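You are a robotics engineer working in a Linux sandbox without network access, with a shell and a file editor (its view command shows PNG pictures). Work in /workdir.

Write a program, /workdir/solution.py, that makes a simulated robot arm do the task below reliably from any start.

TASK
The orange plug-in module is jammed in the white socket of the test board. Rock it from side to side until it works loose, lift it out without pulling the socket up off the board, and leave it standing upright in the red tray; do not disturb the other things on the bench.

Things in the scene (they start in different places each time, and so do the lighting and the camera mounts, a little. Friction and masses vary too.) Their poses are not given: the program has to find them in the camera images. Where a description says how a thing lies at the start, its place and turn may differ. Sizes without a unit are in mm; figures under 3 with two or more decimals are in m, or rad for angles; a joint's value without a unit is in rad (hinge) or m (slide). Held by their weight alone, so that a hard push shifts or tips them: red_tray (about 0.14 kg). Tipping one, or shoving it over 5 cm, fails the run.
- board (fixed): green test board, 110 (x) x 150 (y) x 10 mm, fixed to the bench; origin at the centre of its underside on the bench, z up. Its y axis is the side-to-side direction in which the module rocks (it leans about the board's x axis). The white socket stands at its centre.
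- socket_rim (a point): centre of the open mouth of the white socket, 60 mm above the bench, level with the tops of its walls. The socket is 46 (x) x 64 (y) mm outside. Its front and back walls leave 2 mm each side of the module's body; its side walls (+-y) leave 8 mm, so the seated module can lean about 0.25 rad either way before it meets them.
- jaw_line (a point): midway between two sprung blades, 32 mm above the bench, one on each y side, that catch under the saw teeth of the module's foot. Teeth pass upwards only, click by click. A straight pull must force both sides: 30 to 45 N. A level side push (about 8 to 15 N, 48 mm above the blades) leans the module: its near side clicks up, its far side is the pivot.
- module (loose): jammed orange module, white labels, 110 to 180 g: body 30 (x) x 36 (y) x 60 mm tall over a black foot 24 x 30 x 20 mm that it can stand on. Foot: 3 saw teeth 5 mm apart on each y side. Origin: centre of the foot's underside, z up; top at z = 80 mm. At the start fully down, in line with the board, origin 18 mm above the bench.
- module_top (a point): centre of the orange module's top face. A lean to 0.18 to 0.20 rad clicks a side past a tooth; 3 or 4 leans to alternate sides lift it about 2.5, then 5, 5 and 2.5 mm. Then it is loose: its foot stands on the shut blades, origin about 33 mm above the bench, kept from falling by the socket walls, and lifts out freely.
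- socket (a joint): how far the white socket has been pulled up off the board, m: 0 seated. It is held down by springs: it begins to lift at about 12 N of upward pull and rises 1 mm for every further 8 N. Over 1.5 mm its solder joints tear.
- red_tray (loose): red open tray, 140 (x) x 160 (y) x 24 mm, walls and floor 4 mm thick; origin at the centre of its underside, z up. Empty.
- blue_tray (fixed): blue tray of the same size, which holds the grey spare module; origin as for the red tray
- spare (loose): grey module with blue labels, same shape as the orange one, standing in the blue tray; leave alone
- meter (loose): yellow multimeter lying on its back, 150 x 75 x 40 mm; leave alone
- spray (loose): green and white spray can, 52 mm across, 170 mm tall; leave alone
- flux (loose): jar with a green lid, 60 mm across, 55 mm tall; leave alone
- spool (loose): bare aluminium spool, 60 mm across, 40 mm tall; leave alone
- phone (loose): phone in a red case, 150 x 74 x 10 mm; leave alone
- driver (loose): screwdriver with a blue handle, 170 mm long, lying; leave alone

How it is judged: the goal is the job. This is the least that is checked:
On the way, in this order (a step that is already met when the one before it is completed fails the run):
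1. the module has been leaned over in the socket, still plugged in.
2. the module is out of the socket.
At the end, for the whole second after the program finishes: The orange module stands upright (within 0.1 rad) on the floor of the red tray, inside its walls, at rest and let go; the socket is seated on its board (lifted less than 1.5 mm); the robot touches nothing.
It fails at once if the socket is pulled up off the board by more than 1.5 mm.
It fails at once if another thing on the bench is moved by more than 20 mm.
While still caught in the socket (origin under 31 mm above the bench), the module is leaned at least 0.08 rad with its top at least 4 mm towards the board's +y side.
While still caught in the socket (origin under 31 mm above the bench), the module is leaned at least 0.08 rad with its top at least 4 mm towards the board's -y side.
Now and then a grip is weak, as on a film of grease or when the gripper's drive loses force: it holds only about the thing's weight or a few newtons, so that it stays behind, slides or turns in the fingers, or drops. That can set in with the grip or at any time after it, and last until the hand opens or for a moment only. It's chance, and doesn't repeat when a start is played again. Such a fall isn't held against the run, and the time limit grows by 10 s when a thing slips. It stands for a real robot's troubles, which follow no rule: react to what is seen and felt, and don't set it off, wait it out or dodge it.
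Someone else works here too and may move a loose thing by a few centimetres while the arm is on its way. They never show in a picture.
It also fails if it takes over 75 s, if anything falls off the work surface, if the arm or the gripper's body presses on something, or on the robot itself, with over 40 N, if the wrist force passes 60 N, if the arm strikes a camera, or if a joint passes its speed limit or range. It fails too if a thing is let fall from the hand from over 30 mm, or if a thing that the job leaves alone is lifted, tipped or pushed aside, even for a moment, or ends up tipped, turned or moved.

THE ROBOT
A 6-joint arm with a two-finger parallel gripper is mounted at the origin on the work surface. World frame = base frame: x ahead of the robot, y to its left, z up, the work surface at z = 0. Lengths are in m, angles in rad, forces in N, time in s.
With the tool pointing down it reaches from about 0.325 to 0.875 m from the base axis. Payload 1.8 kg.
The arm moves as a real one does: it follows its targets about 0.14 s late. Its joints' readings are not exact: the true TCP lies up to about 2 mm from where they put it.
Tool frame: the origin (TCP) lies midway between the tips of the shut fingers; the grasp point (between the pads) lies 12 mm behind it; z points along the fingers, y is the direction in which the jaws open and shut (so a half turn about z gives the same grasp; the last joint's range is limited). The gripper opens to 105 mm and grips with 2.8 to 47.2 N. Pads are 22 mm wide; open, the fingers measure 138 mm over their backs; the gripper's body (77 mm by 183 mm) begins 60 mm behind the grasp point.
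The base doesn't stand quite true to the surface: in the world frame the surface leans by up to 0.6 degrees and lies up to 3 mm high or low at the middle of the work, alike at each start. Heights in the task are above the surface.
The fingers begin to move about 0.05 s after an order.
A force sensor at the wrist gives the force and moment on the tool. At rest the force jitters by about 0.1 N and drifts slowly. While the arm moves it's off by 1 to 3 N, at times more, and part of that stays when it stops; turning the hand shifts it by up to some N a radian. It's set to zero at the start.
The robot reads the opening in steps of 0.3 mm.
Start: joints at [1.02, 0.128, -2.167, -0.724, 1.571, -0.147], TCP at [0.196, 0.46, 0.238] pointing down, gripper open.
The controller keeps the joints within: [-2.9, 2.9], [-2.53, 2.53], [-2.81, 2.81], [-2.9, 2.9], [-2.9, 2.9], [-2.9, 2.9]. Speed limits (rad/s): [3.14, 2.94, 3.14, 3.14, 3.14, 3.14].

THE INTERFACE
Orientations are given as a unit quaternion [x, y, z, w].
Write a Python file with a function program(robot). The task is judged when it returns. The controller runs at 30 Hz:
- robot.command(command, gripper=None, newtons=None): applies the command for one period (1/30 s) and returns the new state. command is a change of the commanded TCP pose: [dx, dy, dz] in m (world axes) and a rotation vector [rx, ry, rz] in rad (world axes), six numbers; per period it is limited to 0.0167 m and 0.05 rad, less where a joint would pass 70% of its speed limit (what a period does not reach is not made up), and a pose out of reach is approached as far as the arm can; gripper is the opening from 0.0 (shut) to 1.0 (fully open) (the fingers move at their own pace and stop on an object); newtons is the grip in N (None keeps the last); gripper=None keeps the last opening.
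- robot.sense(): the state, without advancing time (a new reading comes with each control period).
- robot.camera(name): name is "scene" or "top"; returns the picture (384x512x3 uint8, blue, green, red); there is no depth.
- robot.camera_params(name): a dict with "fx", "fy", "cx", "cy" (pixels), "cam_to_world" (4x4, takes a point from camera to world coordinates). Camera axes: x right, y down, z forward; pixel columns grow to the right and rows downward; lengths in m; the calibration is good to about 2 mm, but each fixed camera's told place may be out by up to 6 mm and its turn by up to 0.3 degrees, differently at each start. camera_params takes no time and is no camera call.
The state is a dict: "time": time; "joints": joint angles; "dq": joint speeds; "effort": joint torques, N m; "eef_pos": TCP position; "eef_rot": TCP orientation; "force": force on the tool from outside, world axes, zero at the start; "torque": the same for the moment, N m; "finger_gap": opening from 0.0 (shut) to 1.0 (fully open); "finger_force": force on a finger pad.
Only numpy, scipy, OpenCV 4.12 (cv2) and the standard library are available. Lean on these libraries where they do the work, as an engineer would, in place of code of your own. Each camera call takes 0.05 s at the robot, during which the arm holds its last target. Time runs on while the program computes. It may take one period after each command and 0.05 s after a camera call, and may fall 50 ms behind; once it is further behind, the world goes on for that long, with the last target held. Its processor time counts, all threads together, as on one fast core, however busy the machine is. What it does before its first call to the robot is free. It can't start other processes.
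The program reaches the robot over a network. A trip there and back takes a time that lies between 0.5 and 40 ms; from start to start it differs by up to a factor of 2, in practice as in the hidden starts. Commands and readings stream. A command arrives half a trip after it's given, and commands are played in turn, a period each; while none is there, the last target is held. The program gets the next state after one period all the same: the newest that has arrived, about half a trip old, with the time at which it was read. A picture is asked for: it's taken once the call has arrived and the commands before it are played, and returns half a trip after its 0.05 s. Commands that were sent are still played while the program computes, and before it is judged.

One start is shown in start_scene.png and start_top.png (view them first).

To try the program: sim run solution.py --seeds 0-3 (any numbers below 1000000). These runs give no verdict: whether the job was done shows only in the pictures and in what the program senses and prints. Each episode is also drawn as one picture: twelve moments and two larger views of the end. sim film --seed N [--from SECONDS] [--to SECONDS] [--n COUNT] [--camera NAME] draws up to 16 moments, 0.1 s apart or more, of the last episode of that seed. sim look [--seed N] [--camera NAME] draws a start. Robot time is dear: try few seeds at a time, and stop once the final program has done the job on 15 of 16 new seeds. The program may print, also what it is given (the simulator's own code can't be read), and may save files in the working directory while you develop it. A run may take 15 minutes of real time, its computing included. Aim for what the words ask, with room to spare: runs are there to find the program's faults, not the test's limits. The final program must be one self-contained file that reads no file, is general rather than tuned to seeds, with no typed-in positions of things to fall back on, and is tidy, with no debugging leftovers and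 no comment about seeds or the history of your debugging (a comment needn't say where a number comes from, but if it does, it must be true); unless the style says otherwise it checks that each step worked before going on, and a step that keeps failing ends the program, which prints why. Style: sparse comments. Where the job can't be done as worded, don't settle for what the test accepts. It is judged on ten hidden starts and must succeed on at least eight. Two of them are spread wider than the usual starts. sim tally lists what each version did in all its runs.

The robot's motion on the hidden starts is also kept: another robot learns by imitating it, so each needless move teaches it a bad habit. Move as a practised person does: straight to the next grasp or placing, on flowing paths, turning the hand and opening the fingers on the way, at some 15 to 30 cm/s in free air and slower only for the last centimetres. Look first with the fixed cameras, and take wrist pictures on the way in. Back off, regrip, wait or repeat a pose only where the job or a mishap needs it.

View /workdir/start_scene.png

View /workdir/start_top.png

```bash
cd /workdir; ls -la; sim --help; sim run --help; sim look --help; sim film --help; python3 -c "import sys,cv2,scipy;print(sys.version,cv2.__version__,scipy.__version__)"; nproc
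```

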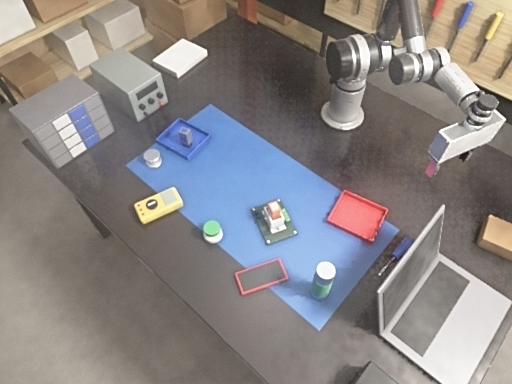

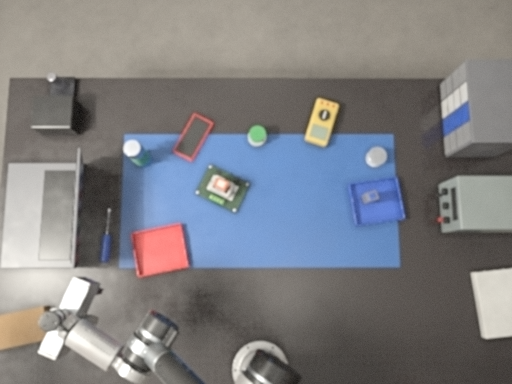

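```text
total 540
drwxr-xr-x  3 agent agent   4096 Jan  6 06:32 .
drwxr-xr-x 23 root  root    4096 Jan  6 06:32 ..
drwxr-xr-x  2 agent agent   4096 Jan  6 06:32 pics
-rw-r--r--  1 agent agent 290117 Jan  1  1970 start_scene.png
-rw-r--r--  1 agent agent 248637 Jan  1  1970 start_top.png
usage: sim [-h] {run,look,film,tally} ...

positional arguments:
  {run,look,film,tally}

options:
  -h, --help            show this help message and exit
usage: sim run [-h] [--seeds SEEDS] [--film] program

positional arguments:
  program

options:
  -h, --help     show this help message and exit
  --seeds SEEDS
  --film
usage: sim look [-h] [--seed SEED] [--camera CAMERA]

options:
  -h, --help       show this help message and exit
  --seed SEED
  --camera CAMERA
usage: sim film [-h] [--seed SEED] [--from START] [--to STOP] [--n N]
                [--camera CAMERA]

options:
  -h, --help       show this help message and exit
  --seed SEED
  --from START
  --to STOP
  --n N
  --camera CAMERA
3.13.15 (main, Aug  5 2026, 12:25:43) [GCC 15.3.0] 4.12.0 1.16.1
4
```

```bash
cd /workdir; mkdir -p data; cat > grab.py <<'E'
import numpy as np, pickle, time, os
def program(robot):
    s=robot.sense()
    d={'s':s}
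    for n in ('scene','top'):
        d[n]=[robot.camera(n) for _ in range(3)]
        d[n+'_p']=robot.camera_params(n)
    k=len(os.listdir('data'))
    pickle.dump(d,open('data/g%03d_%d.pkl'%(k,os.getpid()),'wb'))
    print(k,s,d['scene_p'],d['top_p'],robot.sense()['time'])
E
time sim run grab.py --seeds 0-1; ls data pics; sim tally
```

```bash
cd /workdir; time sim look --seed 2; sim look --seed 2 --camera top; ls pics; python3 -c "
import cv2
a=cv2.imread('start_scene.png')[170:270,230:400];b=cv2.imread('start_top.png')[155:285,115:275]
cv2.imwrite('z1.png',cv2.resize(a,None,fx=7,fy=7,interpolation=cv2.INTER_CUBIC));cv2.imwrite('z2.png',cv2.resize(b,None,fx=7,fy=7,interpolation=cv2.INTER_CUBIC))"
```

```text
seed 0: ran (1.62 s)
  peaks (forces smoothed over 0.04 s; joint_speed as a share of its limit): {'wrist_N': 0.01, 'joint_speed': 0.0}
  printed:
    1 {'time': 0.0, 'joints': array([ 1.02029879,  0.12880101, -2.16788836, -0.72374037,  1.57080263,
           -0.14671161]), 'dq': array([ 0.00070662, -0.00053425, -0.00135966, -0.00117339, -0.00149423,
           -0.00025082]), 'effort': array([-8.21837741e-02, -2.54251555e+01,  1.27365733e+01, -3.29304511e+00,
           -5.56750356e-03,  2.50702201e-03]), 'eef_pos': array([0.19614379, 0.45930514, 0.23758717]), 'eef_rot': array([ 8.34536102e-01,  5.50952209e-01, -9.76614806e-04,  4.52472490e-04]), 'force': array([0., 0., 0.]), 'torque': array([-5.65019256e-05, -7.95000144e-04,  4.80903855e-04]), 'finger_force': 0.0, 'finger_gap': 1.0003796507213363} {'fx': 393.65070887554896, 'fy': 393.65070887554896, 'cx': 257.2698358706074, 'cy': 191.7759150042048, 'cam_to_world': array([[-0.6993149 ,  0.59484357, -0.3963834 ,  1.08039742],
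           [ 0.71476374,  0.5884638 , -0.3779195 ,  0.53669377],
           [ 0.0084543 , -0.54760522, -0.83669412,  1.18126713],
           [ 0.        ,  0.        ,  0.        ,  1.        ]])} {'fx': 482.37281261288115, 'fy': 482.37281261288115, 'cx': 253.84982816639126, 'cy': 184.04330266423906, 'cam_to_world': array([[-0.00729039, -0.9868503 ,  0.16147238,  0.33280687],
           [-0.99996009,  0.00636072, -0.00627362,  0.03163299],
           [ 0.00516404, -0.16151167, -0.98685729,  1.56812594],
           [ 0.        ,  0.        ,  0.        ,  1.        ]])} 0.325
seed 1: ran (1.63 s)
  peaks (forces smoothed over 0.04 s; joint_speed as a share of its limit): {'wrist_N': 0.01, 'joint_speed': 0.0}
  printed:
    0 {'time': 0.0, 'joints': array([ 1.02030407,  0.12880585, -2.16789573, -0.72374563,  1.57080412,
           -0.14669763]), 'dq': array([-0.00037807,  0.00023039, -0.00112832, -0.00058586,  0.00152413,
            0.00111781]), 'effort': array([-8.08458345e-02, -2.54332460e+01,  1.27396269e+01, -3.29212885e+00,
            1.25033890e-03,  5.78460812e-03]), 'eef_pos': array([0.19613992, 0.45930446, 0.23758257]), 'eef_rot': array([ 8.34538494e-01,  5.50948578e-01, -9.80076624e-04,  4.53276317e-04]), 'force': array([0., 0., 0.]), 'torque': array([0.0092145 , 0.00614265, 0.00347213]), 'finger_force': 0.0, 'finger_gap': 1.0003796507213363} {'fx': 393.65070887554896, 'fy': 393.65070887554896, 'cx': 257.2698358706074, 'cy': 191.7759150042048, 'cam_to_world': array([[-0.67482831,  0.61576472, -0.40674385,  1.08297162],
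           [ 0.73795299,  0.5672923 , -0.36551994,  0.51511629],
           [ 0.00566837, -0.54682105, -0.83723032,  1.14296901],
           [ 0.        ,  0.        ,  0.        ,  1.        ]])} {'fx': 482.37281261288115, 'fy': 482.37281261288115, 'cx': 253.84982816639126, 'cy': 184.04330266423906, 'cam_to_world': array([[-1.99100734e-02, -9.85636206e-01,  1.67704674e-01,
             3.15421427e-01],
           [-9.99801342e-01,  1.97840554e-02, -2.42233390e-03,
             4.22955911e-02],
           [-9.30338560e-04, -1.67719587e-01, -9.85834304e-01,
             1.58923975e+00],
           [ 0.00000000e+00,  0.00000000e+00,  0.00000000e+00,
             1.00000000e+00]])} 0.3333
2 run
data:
g000_867.pkl
g001_865.pkl

pics:
version 1, grab.py: 2 runs, on seeds 0-1; peak wrist force 0 N, highest fall 0 mm, largest shift of a thing to be left alone 0 mm
The program as it stands hasn't run.

real	0m2.743s
user	0m0.026s
sys	0m0.004s
```

```text
picture: /workdir/pics/look_1.png
picture: /workdir/pics/look_2.png
look_1.png
look_2.png

real	0m1.234s
user	0m0.019s
sys	0m0.011s
```

View /workdir/z1.png

View /workdir/z2.png

View /workdir/pics/look_1.png

View /workdir/pics/look_2.png

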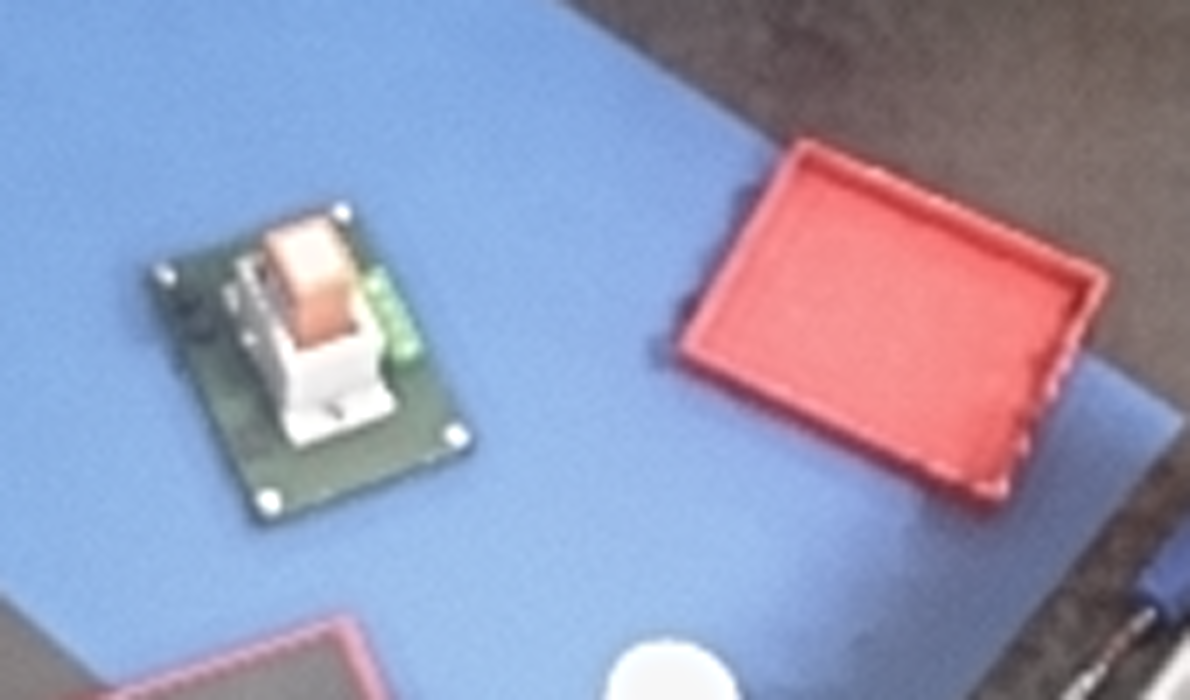

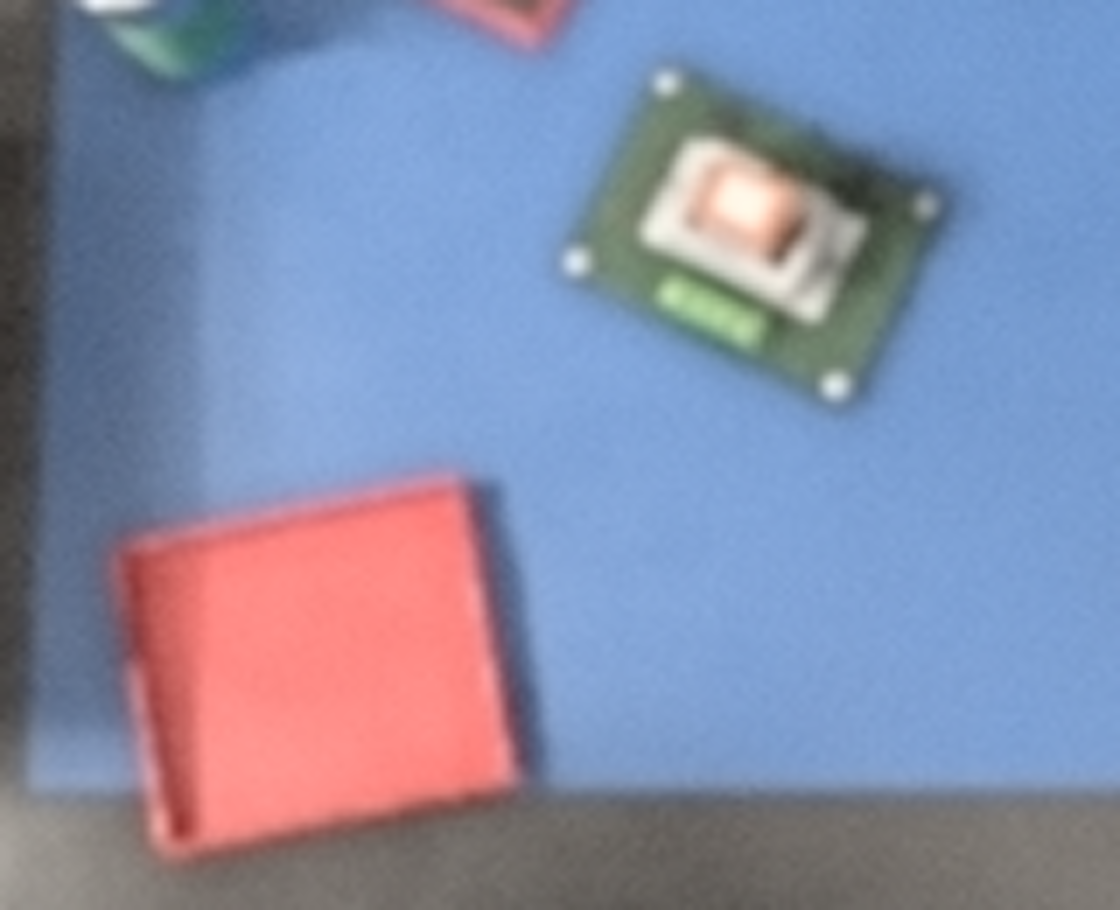

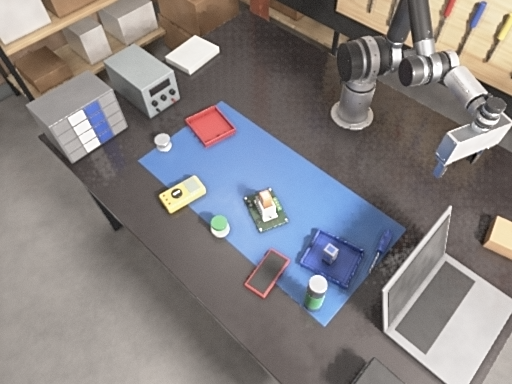

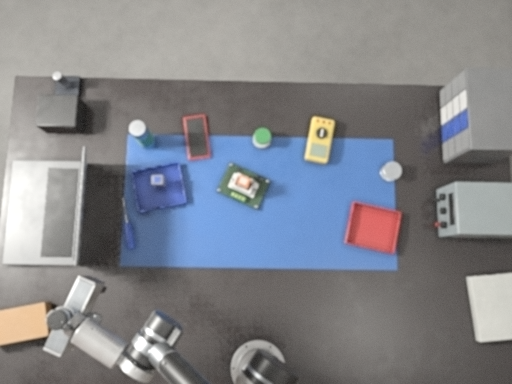

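```bash
cd /workdir; sed -i 's/    print(k.*//; s/range(3)/range(2)/' grab.py; sim run grab.py --seeds 2-15 | grep -c ran; python3 -c "
import cv2,pickle,glob,numpy as np
D=[pickle.load(open(f,'rb')) for f in sorted(glob.glob('data/g*'))]
print(len(D))
for n,sl in (('top',np.s_[80:310,80:450]),('scene',np.s_[80:340,100:450])):
  ims=[d[n][0][sl] for d in D]
  cv2.imwrite('m_%s.png'%n,np.vstack([np.hstack(ims[i:i+4]) for i in range(0,16,4)]))
for d in D: print(d['top_p']['cam_to_world'][:3,3],d['scene_p']['cam_to_world'][:3,3],np.std(d['top'][0].astype(float)-d['top'][1]),np.std(d['scene'][0].astype(float)-d['scene'][1]))
"
```

View /workdir/m_top.png

View /workdir/m_scene.png

```text
14
16
[0.31542143 0.04229559 1.58923975] [1.08297162 0.51511629 1.14296901] 2.449866865931675 2.534374303836576
[0.33280687 0.03163299 1.56812594] [1.08039742 0.53669377 1.18126713] 2.6859608858397084 2.5702162413725254
[0.32688079 0.05927328 1.59441126] [1.09962397 0.54278962 1.16690005] 2.5208862346918885 2.545535784796813
[0.3253233  0.05410029 1.58019421] [1.08664835 0.52442863 1.16715709] 2.434888336390881 2.6356720417417856
[0.31649702 0.02920727 1.59267845] [1.09642431 0.55243563 1.16779242] 2.528333656401095 2.5770333452374827
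[0.3399157  0.04247891 1.5953188 ] [1.09885529 0.52735448 1.16824528] 2.6143319127033275 2.648584412380997
[0.35250356 0.02811268 1.58255872] [1.0820173  0.53086338 1.1738237 ] 2.628311440533288 2.776725213488353
[0.34735009 0.05074141 1.58489654] [1.1134784  0.53574233 1.14172111] 2.82326352290823 2.6742716689349884
[0.31212648 0.03280038 1.57331498] [1.07442349 0.51934609 1.14233866] 2.615285657164326 2.557888753754248
[0.32581402 0.0416199  1.59387531] [1.08778669 0.54360529 1.15391197] 2.55333749869762 2.4850023124607254
[0.35228648 0.03262168 1.5993543 ] [1.0834634  0.54153192 1.16534386] 2.5166090190869244 2.564285591752637
[0.32244338 0.03419797 1.59978902] [1.07504826 0.55304869 1.1662612 ] 2.524674207559659 2.4809800730597433
[0.33496998 0.04888189 1.58228233] [1.08687878 0.54245706 1.17689418] 2.4957864405853756 2.6104926329097604
[0.3497462  0.03946495 1.59569391] [1.10450328 0.5377664  1.17051922] 2.4971673900395954 2.632708511822753
[0.3465613  0.04185912 1.58654168] [1.09905251 0.52635657 1.16040574] 2.652960352499673 2.4862057834656075
[0.32287021 0.04626354 1.59446923] [1.08219532 0.51187628 1.15289162] 2.2633408149001704 2.5494016639094395
```

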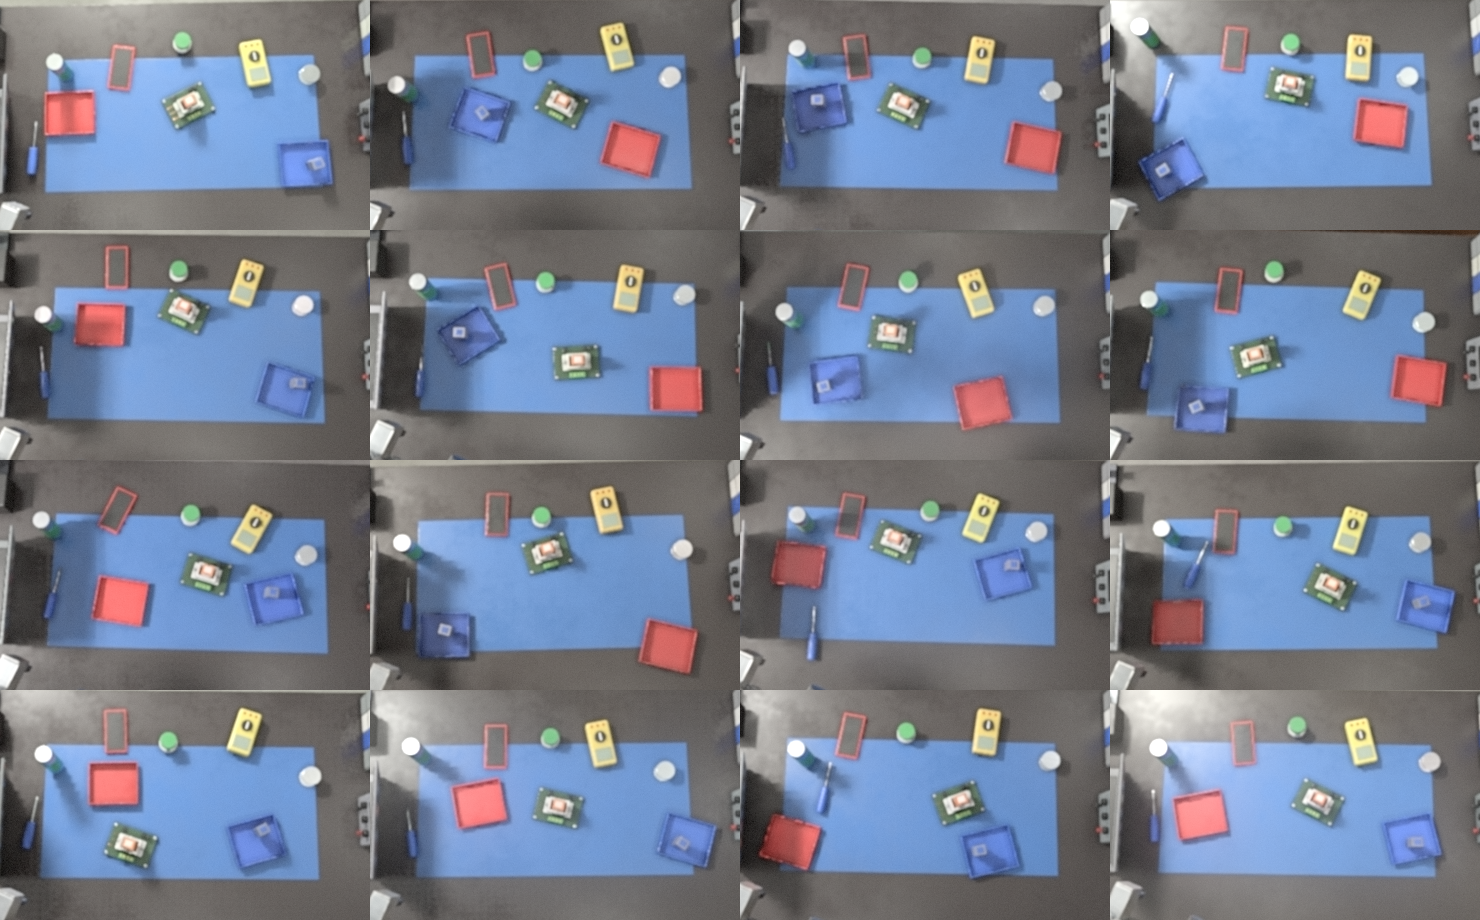

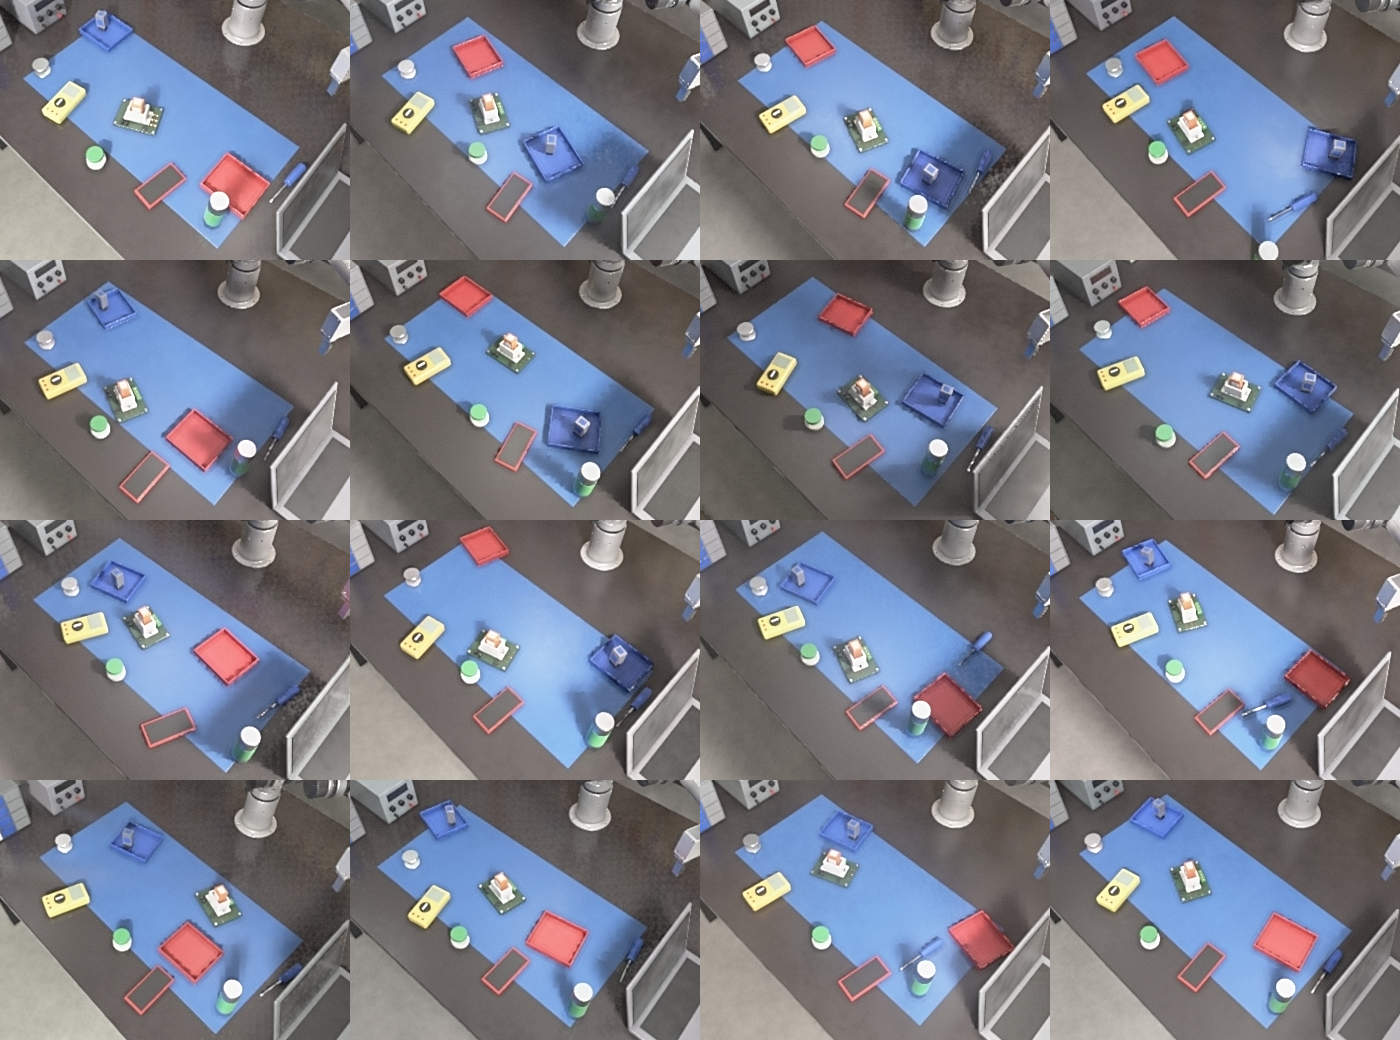

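```bash
cd /workdir; cat > ex1.py <<'E'
import cv2,pickle,glob,numpy as np
D=[pickle.load(open(f,'rb')) for f in sorted(glob.glob('data/g*'))]
def proj(p,X):
    T=p['cam_to_world'];c=(X-T[:3,3])@T[:3,:3]
    return np.stack([p['fx']*c[...,0]/c[...,2]+p['cx'],p['fy']*c[...,1]/c[...,2]+p['cy']],-1)
def back(p,uv,z):
    T=p['cam_to_world'];d=T[:3,:3]@[(uv[0]-p['cx'])/p['fx'],(uv[1]-p['cy'])/p['fy'],1]
    return T[:3,3]+d*(z-T[2,3])/d[2]
def ortho(im,p,c,z,h=0.12,r=0.001):
    g=np.arange(h,-h,-r);X,Y=np.meshgrid(g+c[0],g+c[1],indexing='ij')
    uv=proj(p,np.stack([X,Y,0*X+z],-1)).astype('f')
    return cv2.remap(im,uv,None,cv2.INTER_CUBIC)
if __name__=='__main__':
  o=[]
  for d in D:
    im=d['top'][0].astype(float);b,g,r=cv2.split(im)
    m=cv2.GaussianBlur(((g>b+5)&(g>r+5)&(g<150)).astype('f'),(0,0),12);v,u=np.unravel_index(m.argmax(),m.shape)
    c=back(d['top_p'],(u,v),.01)
    o.append(np.vstack([ortho(d[n][0],d[n+'_p'],c,.012,r=0.001) for n in('top','scene')]))
  cv2.imwrite('z1.png',np.vstack([np.hstack(o[i:i+8]) for i in (0,8)]))
  o=[]
  for d in D[:4]:
    o.append(np.hstack([ortho(d[n][0],d[n+'_p'],(0.5,0.05),.0,h=.75,r=0.002) for n in('top','scene')]))
  cv2.imwrite('z2.png',o[0])
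E
python3 ex1.py
```

View /workdir/z1.png

View /workdir/z2.png

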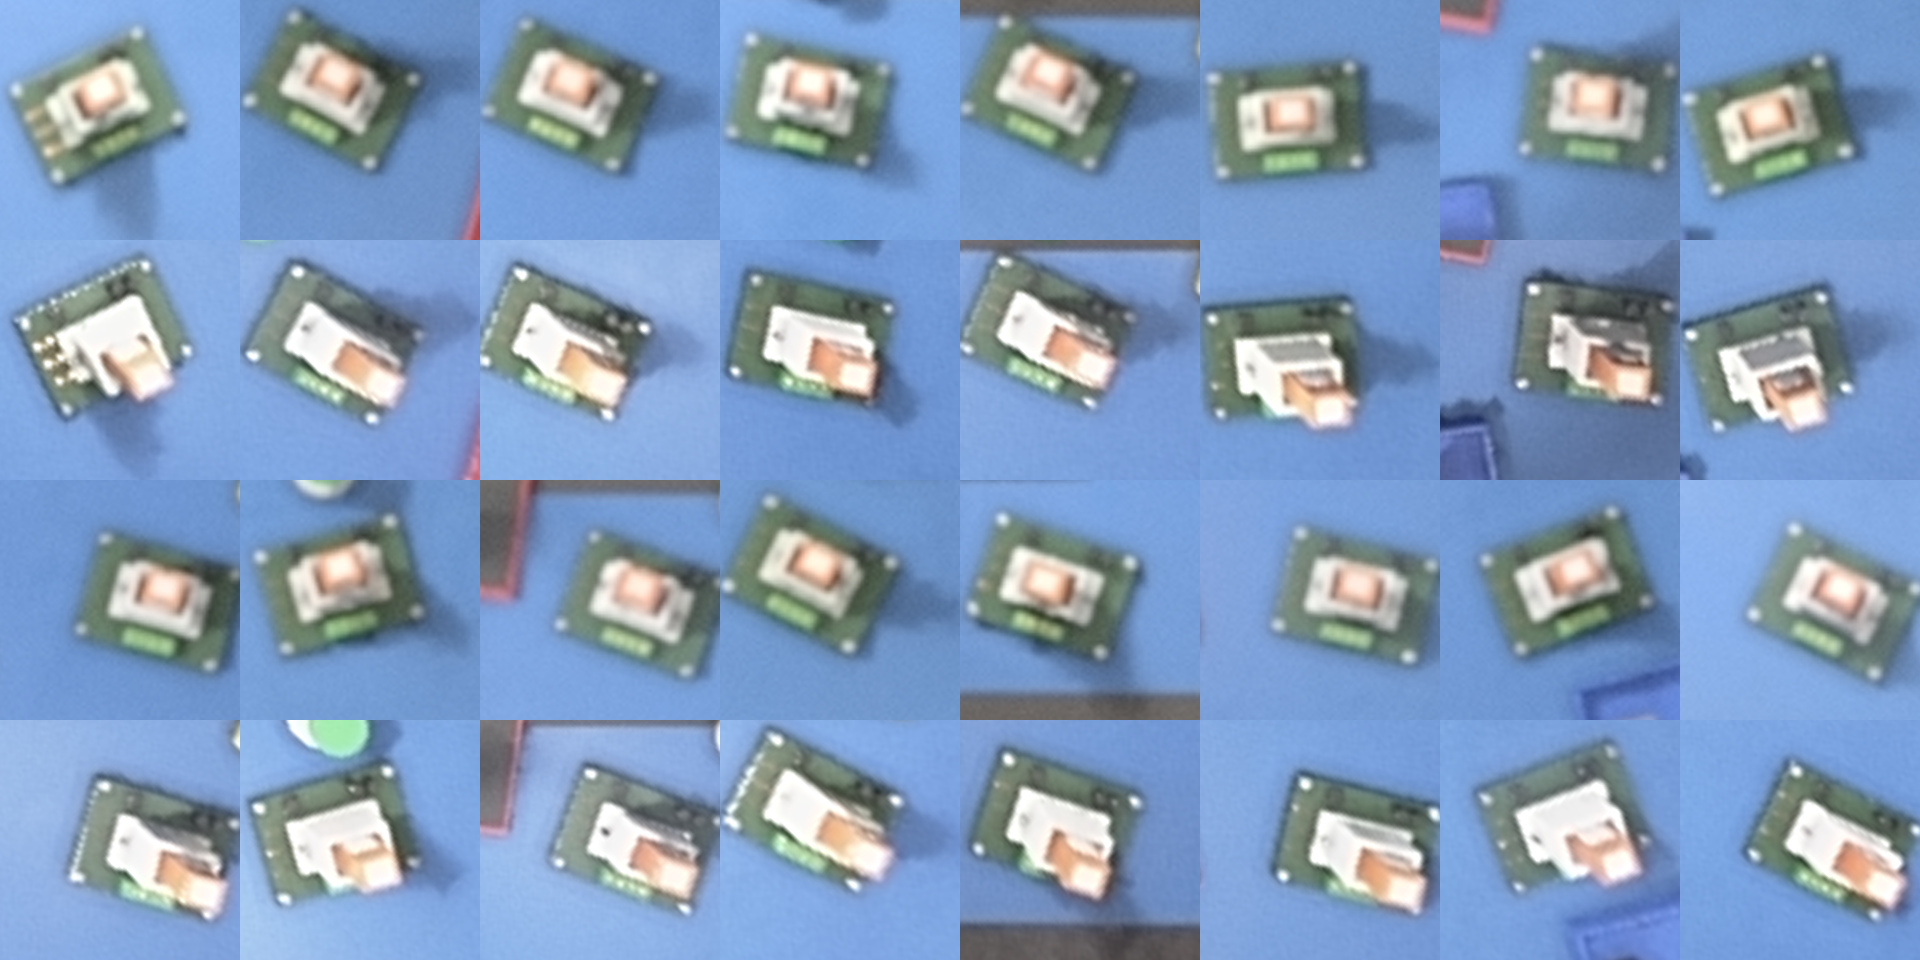

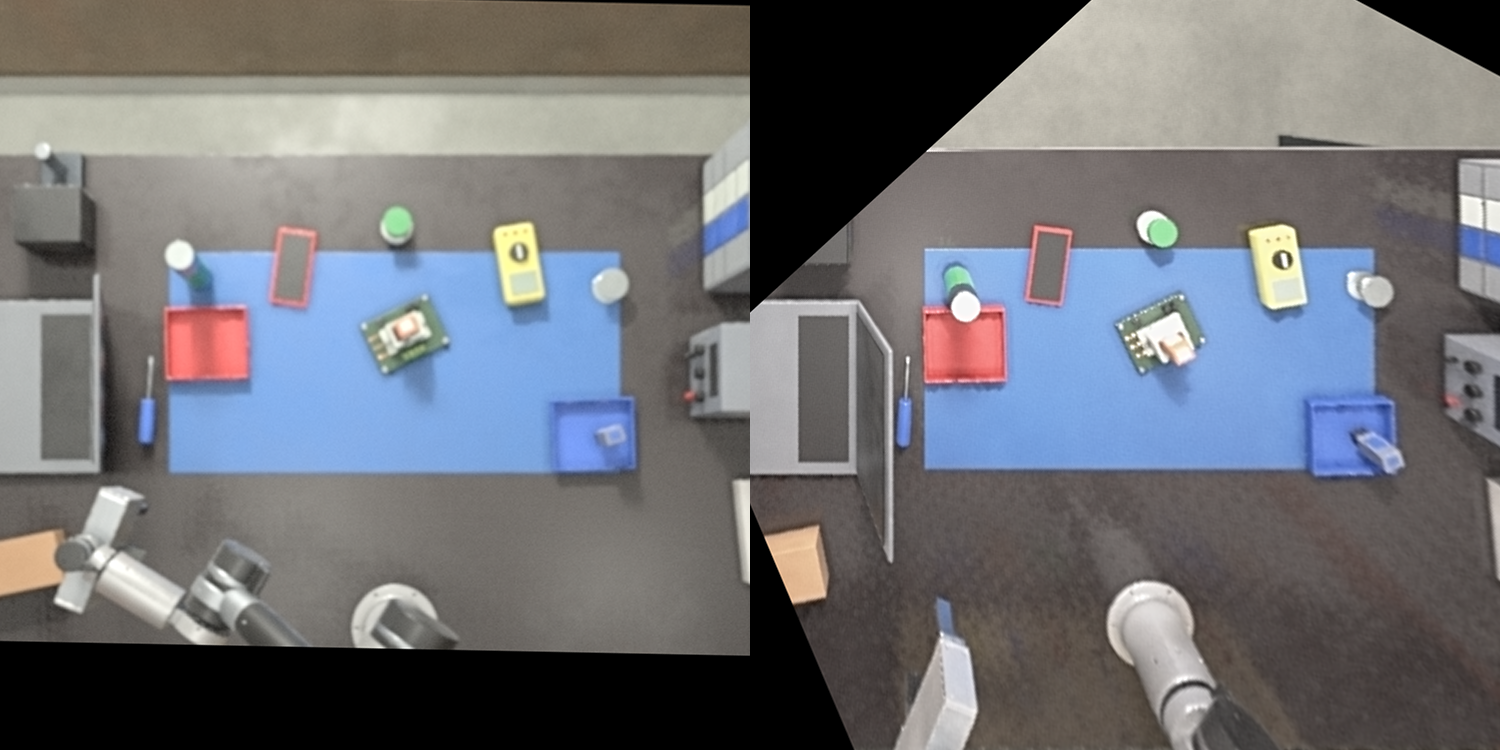

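```bash
cd /workdir; cat > per.py <<'E'
import cv2
import numpy as np
from scipy import ndimage, optimize
from scipy.spatial.transform import Rotation as Rot
cv2.setNumThreads(1)

def turn2(a):
    return np.array([[np.cos(a), -np.sin(a)], [np.sin(a), np.cos(a)]])

class View:
    def __init__(self, image, p):
        self.image = image
        self.f, self.c = np.array([p['fx'], p['fy']]), np.array([p['cx'], p['cy']])
        T = np.asarray(p['cam_to_world'])
        self.R, self.eye = T[:3, :3], T[:3, 3].copy()
    def project(self, points):
        q = (points - self.eye) @ self.R
        return q[..., :2] / q[..., 2:] * self.f + self.c
    def on_plane(self, uv, z):
        d = self.R @ np.append((uv - self.c) / self.f, 1)
        return self.eye + d * (z - self.eye[2]) / d[2]
    def plan(self, centre, half, step, z):
        n = int(round(2 * half / step)) + 1
        corner = np.asarray(centre[:2]) - half
        K = np.array([[self.f[0], 0, self.c[0]], [0, self.f[1], self.c[1]], [0, 0, 1]])
        M = np.column_stack([[0, step, 0], [step, 0, 0], np.append(corner, z) - self.eye])
        im = cv2.warpPerspective(self.image, K @ self.R.T @ M, (n, n), flags=cv2.INTER_LINEAR | cv2.WARP_INVERSE_MAP)
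        return im.astype(np.float32), corner

def ramp(v, lo, hi):
    return np.clip((v - lo) / (hi - lo), 0, 1)
def green(im):
    b, g, r = cv2.split(im)
    return ramp((g - np.maximum(b, r)) / (g + 20), 0.02, 0.08)
def sample(field, corner, step, xy):
    return ndimage.map_coordinates(field, np.moveaxis((xy - corner) / step, -1, 0), order=1)
SCREWS = np.array([[1,1],[1,-1],[-1,-1],[-1,1]]) * [0.047, 0.067]
def rough_board(view):
    step=0.005
    im, corner = view.plan((0.55, 0), 0.45, step, 0.012)
    r = np.hypot(*np.mgrid[-16:17, -16:17]) * step
    ring = ((r > 0.04) & (r < 0.07)).astype(np.float32)
    core = (r < 0.022).astype(np.float32)
    pale = ramp(im[...,2]-im[...,0],-15,0)*ramp(im[..., 2], 110, 170)
    score = cv2.filter2D(green(im), -1, ring / ring.sum()) * cv2.filter2D(pale, -1, core / core.sum())
    k = np.unravel_index(score.argmax(), score.shape)
    return corner + step * np.array(k), score.max()
def fit_board(view, centre, yaws, reach):
    step=0.0015
    im, corner = view.plan(centre, 0.129, step, 0.012)
    grey = im[...,2]
    spots = cv2.morphologyEx(grey, cv2.MORPH_TOPHAT, cv2.getStructuringElement(cv2.MORPH_ELLIPSE,(13,13)))
    spots = np.sqrt(cv2.GaussianBlur(spots,(0,0),1.5))
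    g = np.arange(-reach, reach+1e-6, 0.003)
    shifts = np.stack(np.meshgrid(g,g),-1).reshape(-1,2)+centre
    inner = np.array([[x,y] for x in(-.04,0,.04) for y in (-.055,.055)]+[[x,y] for x in(-.045,.045) for y in (-.04,0,.04)])
    gr=green(im)
    best=(-1,)
    for a in yaws:
        s = sample(spots,corner,step,shifts[:,None]+SCREWS@turn2(a).T).mean(1)*(0.3+sample(gr,corner,step,shifts[:,None]+inner@turn2(a).T).mean(1))
        if s.max()>best[0]: best=(s.max(),*shifts[s.argmax()],a)
    x0=np.array(best[1:])
    f=lambda p:-sample(spots,corner,step,p[:2]+SCREWS@turn2(p[2]).T).mean()
    r=optimize.minimize(f,x0,method='Nelder-Mead',options=dict(initial_simplex=x0+np.vstack([np.zeros(3),np.diag([.002,.002,.02])]),xatol=2e-4,fatol=.01))
    pts=[]
    for s in r.x[:2]+SCREWS@turn2(r.x[2]).T:
        q=optimize.minimize(lambda p:-sample(spots,corner,step,p[None])[0],s,method='Nelder-Mead',options=dict(initial_simplex=s+np.vstack([np.zeros(2),np.diag([.001,.001])]),xatol=1e-4)).x
        pts.append((q-r.x[:2])@turn2(r.x[2]))
    return r.x,-r.fun,np.array(pts)
if __name__=='__main__':
  from ex1 import D
  import time
  np.set_printoptions(precision=4,suppress=True)
  E=[];P=[]
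  for d in D:
    t=time.time()
    top=View(d['top'][0],d['top_p']);sc=View(d['scene'][0],d['scene_p'])
    c,s=rough_board(top)
    a,sa,pa=fit_board(top,c,np.arange(-1.57,1.57,.05),.021)
    b,sb,pb=fit_board(sc,a[:2],[a[2]],.024)
    print(c,round(s,2),a,round(sa,1),round(sb,1),(b-a)*1000,round(time.time()-t,3));E.append(b-a);P.append(np.abs(pa))
  print(np.mean(E,0),np.std(E,0),np.median(P,0))
E
python3 per.py
```

```text
[ 0.59  -0.015] 0.46 [ 0.5825 -0.0082  0.4463] 7.2 9.0 [ 6.74   -8.8369  8.8025] 0.037
[ 0.595 -0.035] 0.53 [ 0.5882 -0.0349 -0.4814] 7.7 8.7 [-15.5001  -3.4368  -7.8467] 0.032
[0.59 0.06] 0.52 [ 0.5885  0.0593 -0.4087] 6.7 10.0 [-10.4713   5.1674  -0.3343] 0.031
[0.645 0.005] 0.55 [ 0.6375  0.007  -0.2168] 6.8 7.8 [-0.138  -4.9704  2.0613] 0.029
[0.675 0.01 ] 0.51 [ 0.6674  0.011  -0.4262] 7.1 8.2 [0.2689 0.0243 6.3478] 0.029
[ 0.48 -0.06] 0.59 [ 0.4775 -0.0585  0.0796] 7.5 7.4 [-1.0213  1.5427  0.0347] 0.029
[0.6   0.095] 0.35 [ 0.5902  0.0927 -0.122 ] 7.2 9.2 [4.5926 2.9998 5.7157] 0.029
[0.51  0.105] 0.58 [0.5092 0.1073 0.285 ] 8.0 9.5 [ 3.6179 -1.8161 -1.5386] 0.028
[ 0.56 -0.06] 0.53 [ 0.5555 -0.0578 -0.2746] 6.9 8.4 [ -8.4652   1.5425 -11.0307] 0.03
[0.645 0.02 ] 0.52 [0.6356 0.0193 0.2746] 7.7 9.3 [-10.9117   2.2636   0.0127] 0.029
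[0.645 0.085] 0.4 [ 0.6383  0.0842 -0.3613] 6.6 8.7 [1.6828 1.8831 7.2657] 0.03
[ 0.51 -0.11] 0.57 [ 0.5062 -0.1063 -0.4733] 7.9 10.0 [ 2.1724 -5.2589  0.3555] 0.03
[0.42 0.17] 0.54 [ 0.4198  0.1669 -0.3305] 8.3 8.0 [-0.3232 -4.2554 -5.6007] 0.03
[ 0.55 -0.01] 0.37 [ 0.5384 -0.0087 -0.2415] 7.4 9.2 [-9.8985 -5.1776 14.0778] 0.031
[ 0.545 -0.12 ] 0.54 [ 0.5409 -0.1195  0.3664] 7.3 7.2 [ 0.7878  1.0858 -5.2228] 0.029
[ 0.56  -0.065] 0.27 [ 0.5485 -0.0627 -0.4518] 7.6 9.2 [ -1.4916  -0.0589 -11.3597] 0.03
[-0.0024 -0.0011  0.0001] [0.0063 0.0037 0.007 ] [[0.0469 0.0671]
 [0.0468 0.0673]
 [0.0469 0.0669]
 [0.0469 0.0666]]
```

```bash
cd /workdir; cat > ex2.py <<'E'
from per import *
from ex1 import D,ortho
np.set_printoptions(precision=1,suppress=True)
o=[np.vstack([ortho(d[n][0],d[n+'_p'],(0,0),.01,r=0.001) for n in('top','scene')]) for d in D[:8]]
cv2.imwrite('z1.png',np.hstack(o))
def base(view,rad=None):
    step=.0015
    im,corner=view.plan((0,0),.135,step,.010)
    g=im.mean(2)
    a=np.linspace(-1.9,1.9,48)+np.arctan2(view.eye[1],view.eye[0])
    u=np.stack([np.cos(a),np.sin(a)],1)
    r=np.arange(.06,.115,.0005)
    prof=sample(g,corner,step,u[:,None]*r[:,None])
    dr=-ndimage.gaussian_filter1d(prof,4,axis=1,order=1)
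    k=dr.argmax(1);pts=u*r[k][:,None]
    f=optimize.least_squares(lambda p:np.linalg.norm(pts-p[:2],axis=1)-(rad or p[2]),[0,0,.083],loss='cauchy',f_scale=.001)
    return f.x,np.mean(np.abs(f.fun)<.0015)
E=[]
for d in D:
    top=View(d['top'][0],d['top_p']);sc=View(d['scene'][0],d['scene_p'])
    c,s=rough_board(top)
    a,sa,pa=fit_board(top,c,np.arange(-1.57,1.57,.05),.021)
    b,sb,pb=fit_board(sc,a[:2],[a[2]],.024)
    (p,i),(q,j)=base(top),base(sc)
    e=((b[:2]-q[:2])-(a[:2]-p[:2]))*1000
    print(p*1000,round(i,2),q*1000,round(j,2),(b-a)[:2]*1000,e);E.append(e)
print(np.mean(E,0),np.std(E,0))
E
python3 ex2.py
```

View /workdir/z1.png

```text
[-2.1 11.2 86.1] 0.9 [10.9  5.7 85.7] 0.96 [ 6.7 -8.8] [-6.3 -3.3]
[ 4.2  4.4 87.1] 0.9 [-10.7   2.3  86.4] 0.92 [-15.5  -3.4] [-0.6 -1.4]
[ 8.5  2.5 86.5] 0.85 [ 6.3 11.5 85.6] 0.92 [-10.5   5.2] [-8.3 -3.9]
[ 1.7  3.5 85.6] 0.85 [ 0.3 -4.2 86.2] 0.94 [-0.1 -5. ] [1.3 2.8]
[-3.3  3.2 86.5] 0.88 [-5.5 -0.7 86.7] 0.9 [0.3 0. ] [2.4 3.9]
[ 0.9 -4.  86.8] 0.88 [ 6.1  1.  85.9] 0.94 [-1.   1.5] [-6.2 -3.5]
[-2.1 -4.4 87.2] 0.9 [ 7.2  0.1 86.5] 0.98 [4.6 3. ] [-4.6 -1.5]
[ 0.5 -0.3 87. ] 0.9 [10.1  1.1 85.9] 0.96 [ 3.6 -1.8] [-5.9 -3.2]
[ 1.1 -2.4 86.6] 0.85 [-5.6  4.7 86.2] 0.85 [-8.5  1.5] [-1.7 -5.6]
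[ 9.1  4.7 86.1] 0.83 [ 4.1  8.5 85.4] 0.92 [-10.9   2.3] [-5.9 -1.5]
[ 0.4  3.7 86.5] 0.88 [ 6.6  8.7 85.8] 0.96 [1.7 1.9] [-4.6 -3.1]
[-6.7 -0.7 86.4] 0.92 [-0.7 -3.3 85.8] 0.88 [ 2.2 -5.3] [-3.8 -2.7]
[ 4.   6.6 85.9] 0.85 [10.5  4.1 85.6] 0.96 [-0.3 -4.3] [-6.8 -1.7]
[ 6.6  4.1 86.2] 0.85 [ 2.6  3.6 85.6] 0.92 [-9.9 -5.2] [-5.9 -4.6]
[-1.3  3.8 86.3] 0.92 [ 6.5  7.9 85.5] 0.94 [0.8 1.1] [-7.1 -2.9]
[-0.7  4.  86.5] 0.92 [ 5.4  8.3 85.6] 0.94 [-1.5 -0.1] [-7.5 -4.3]
[-4.5 -2.3] [3.1 2.4]
```

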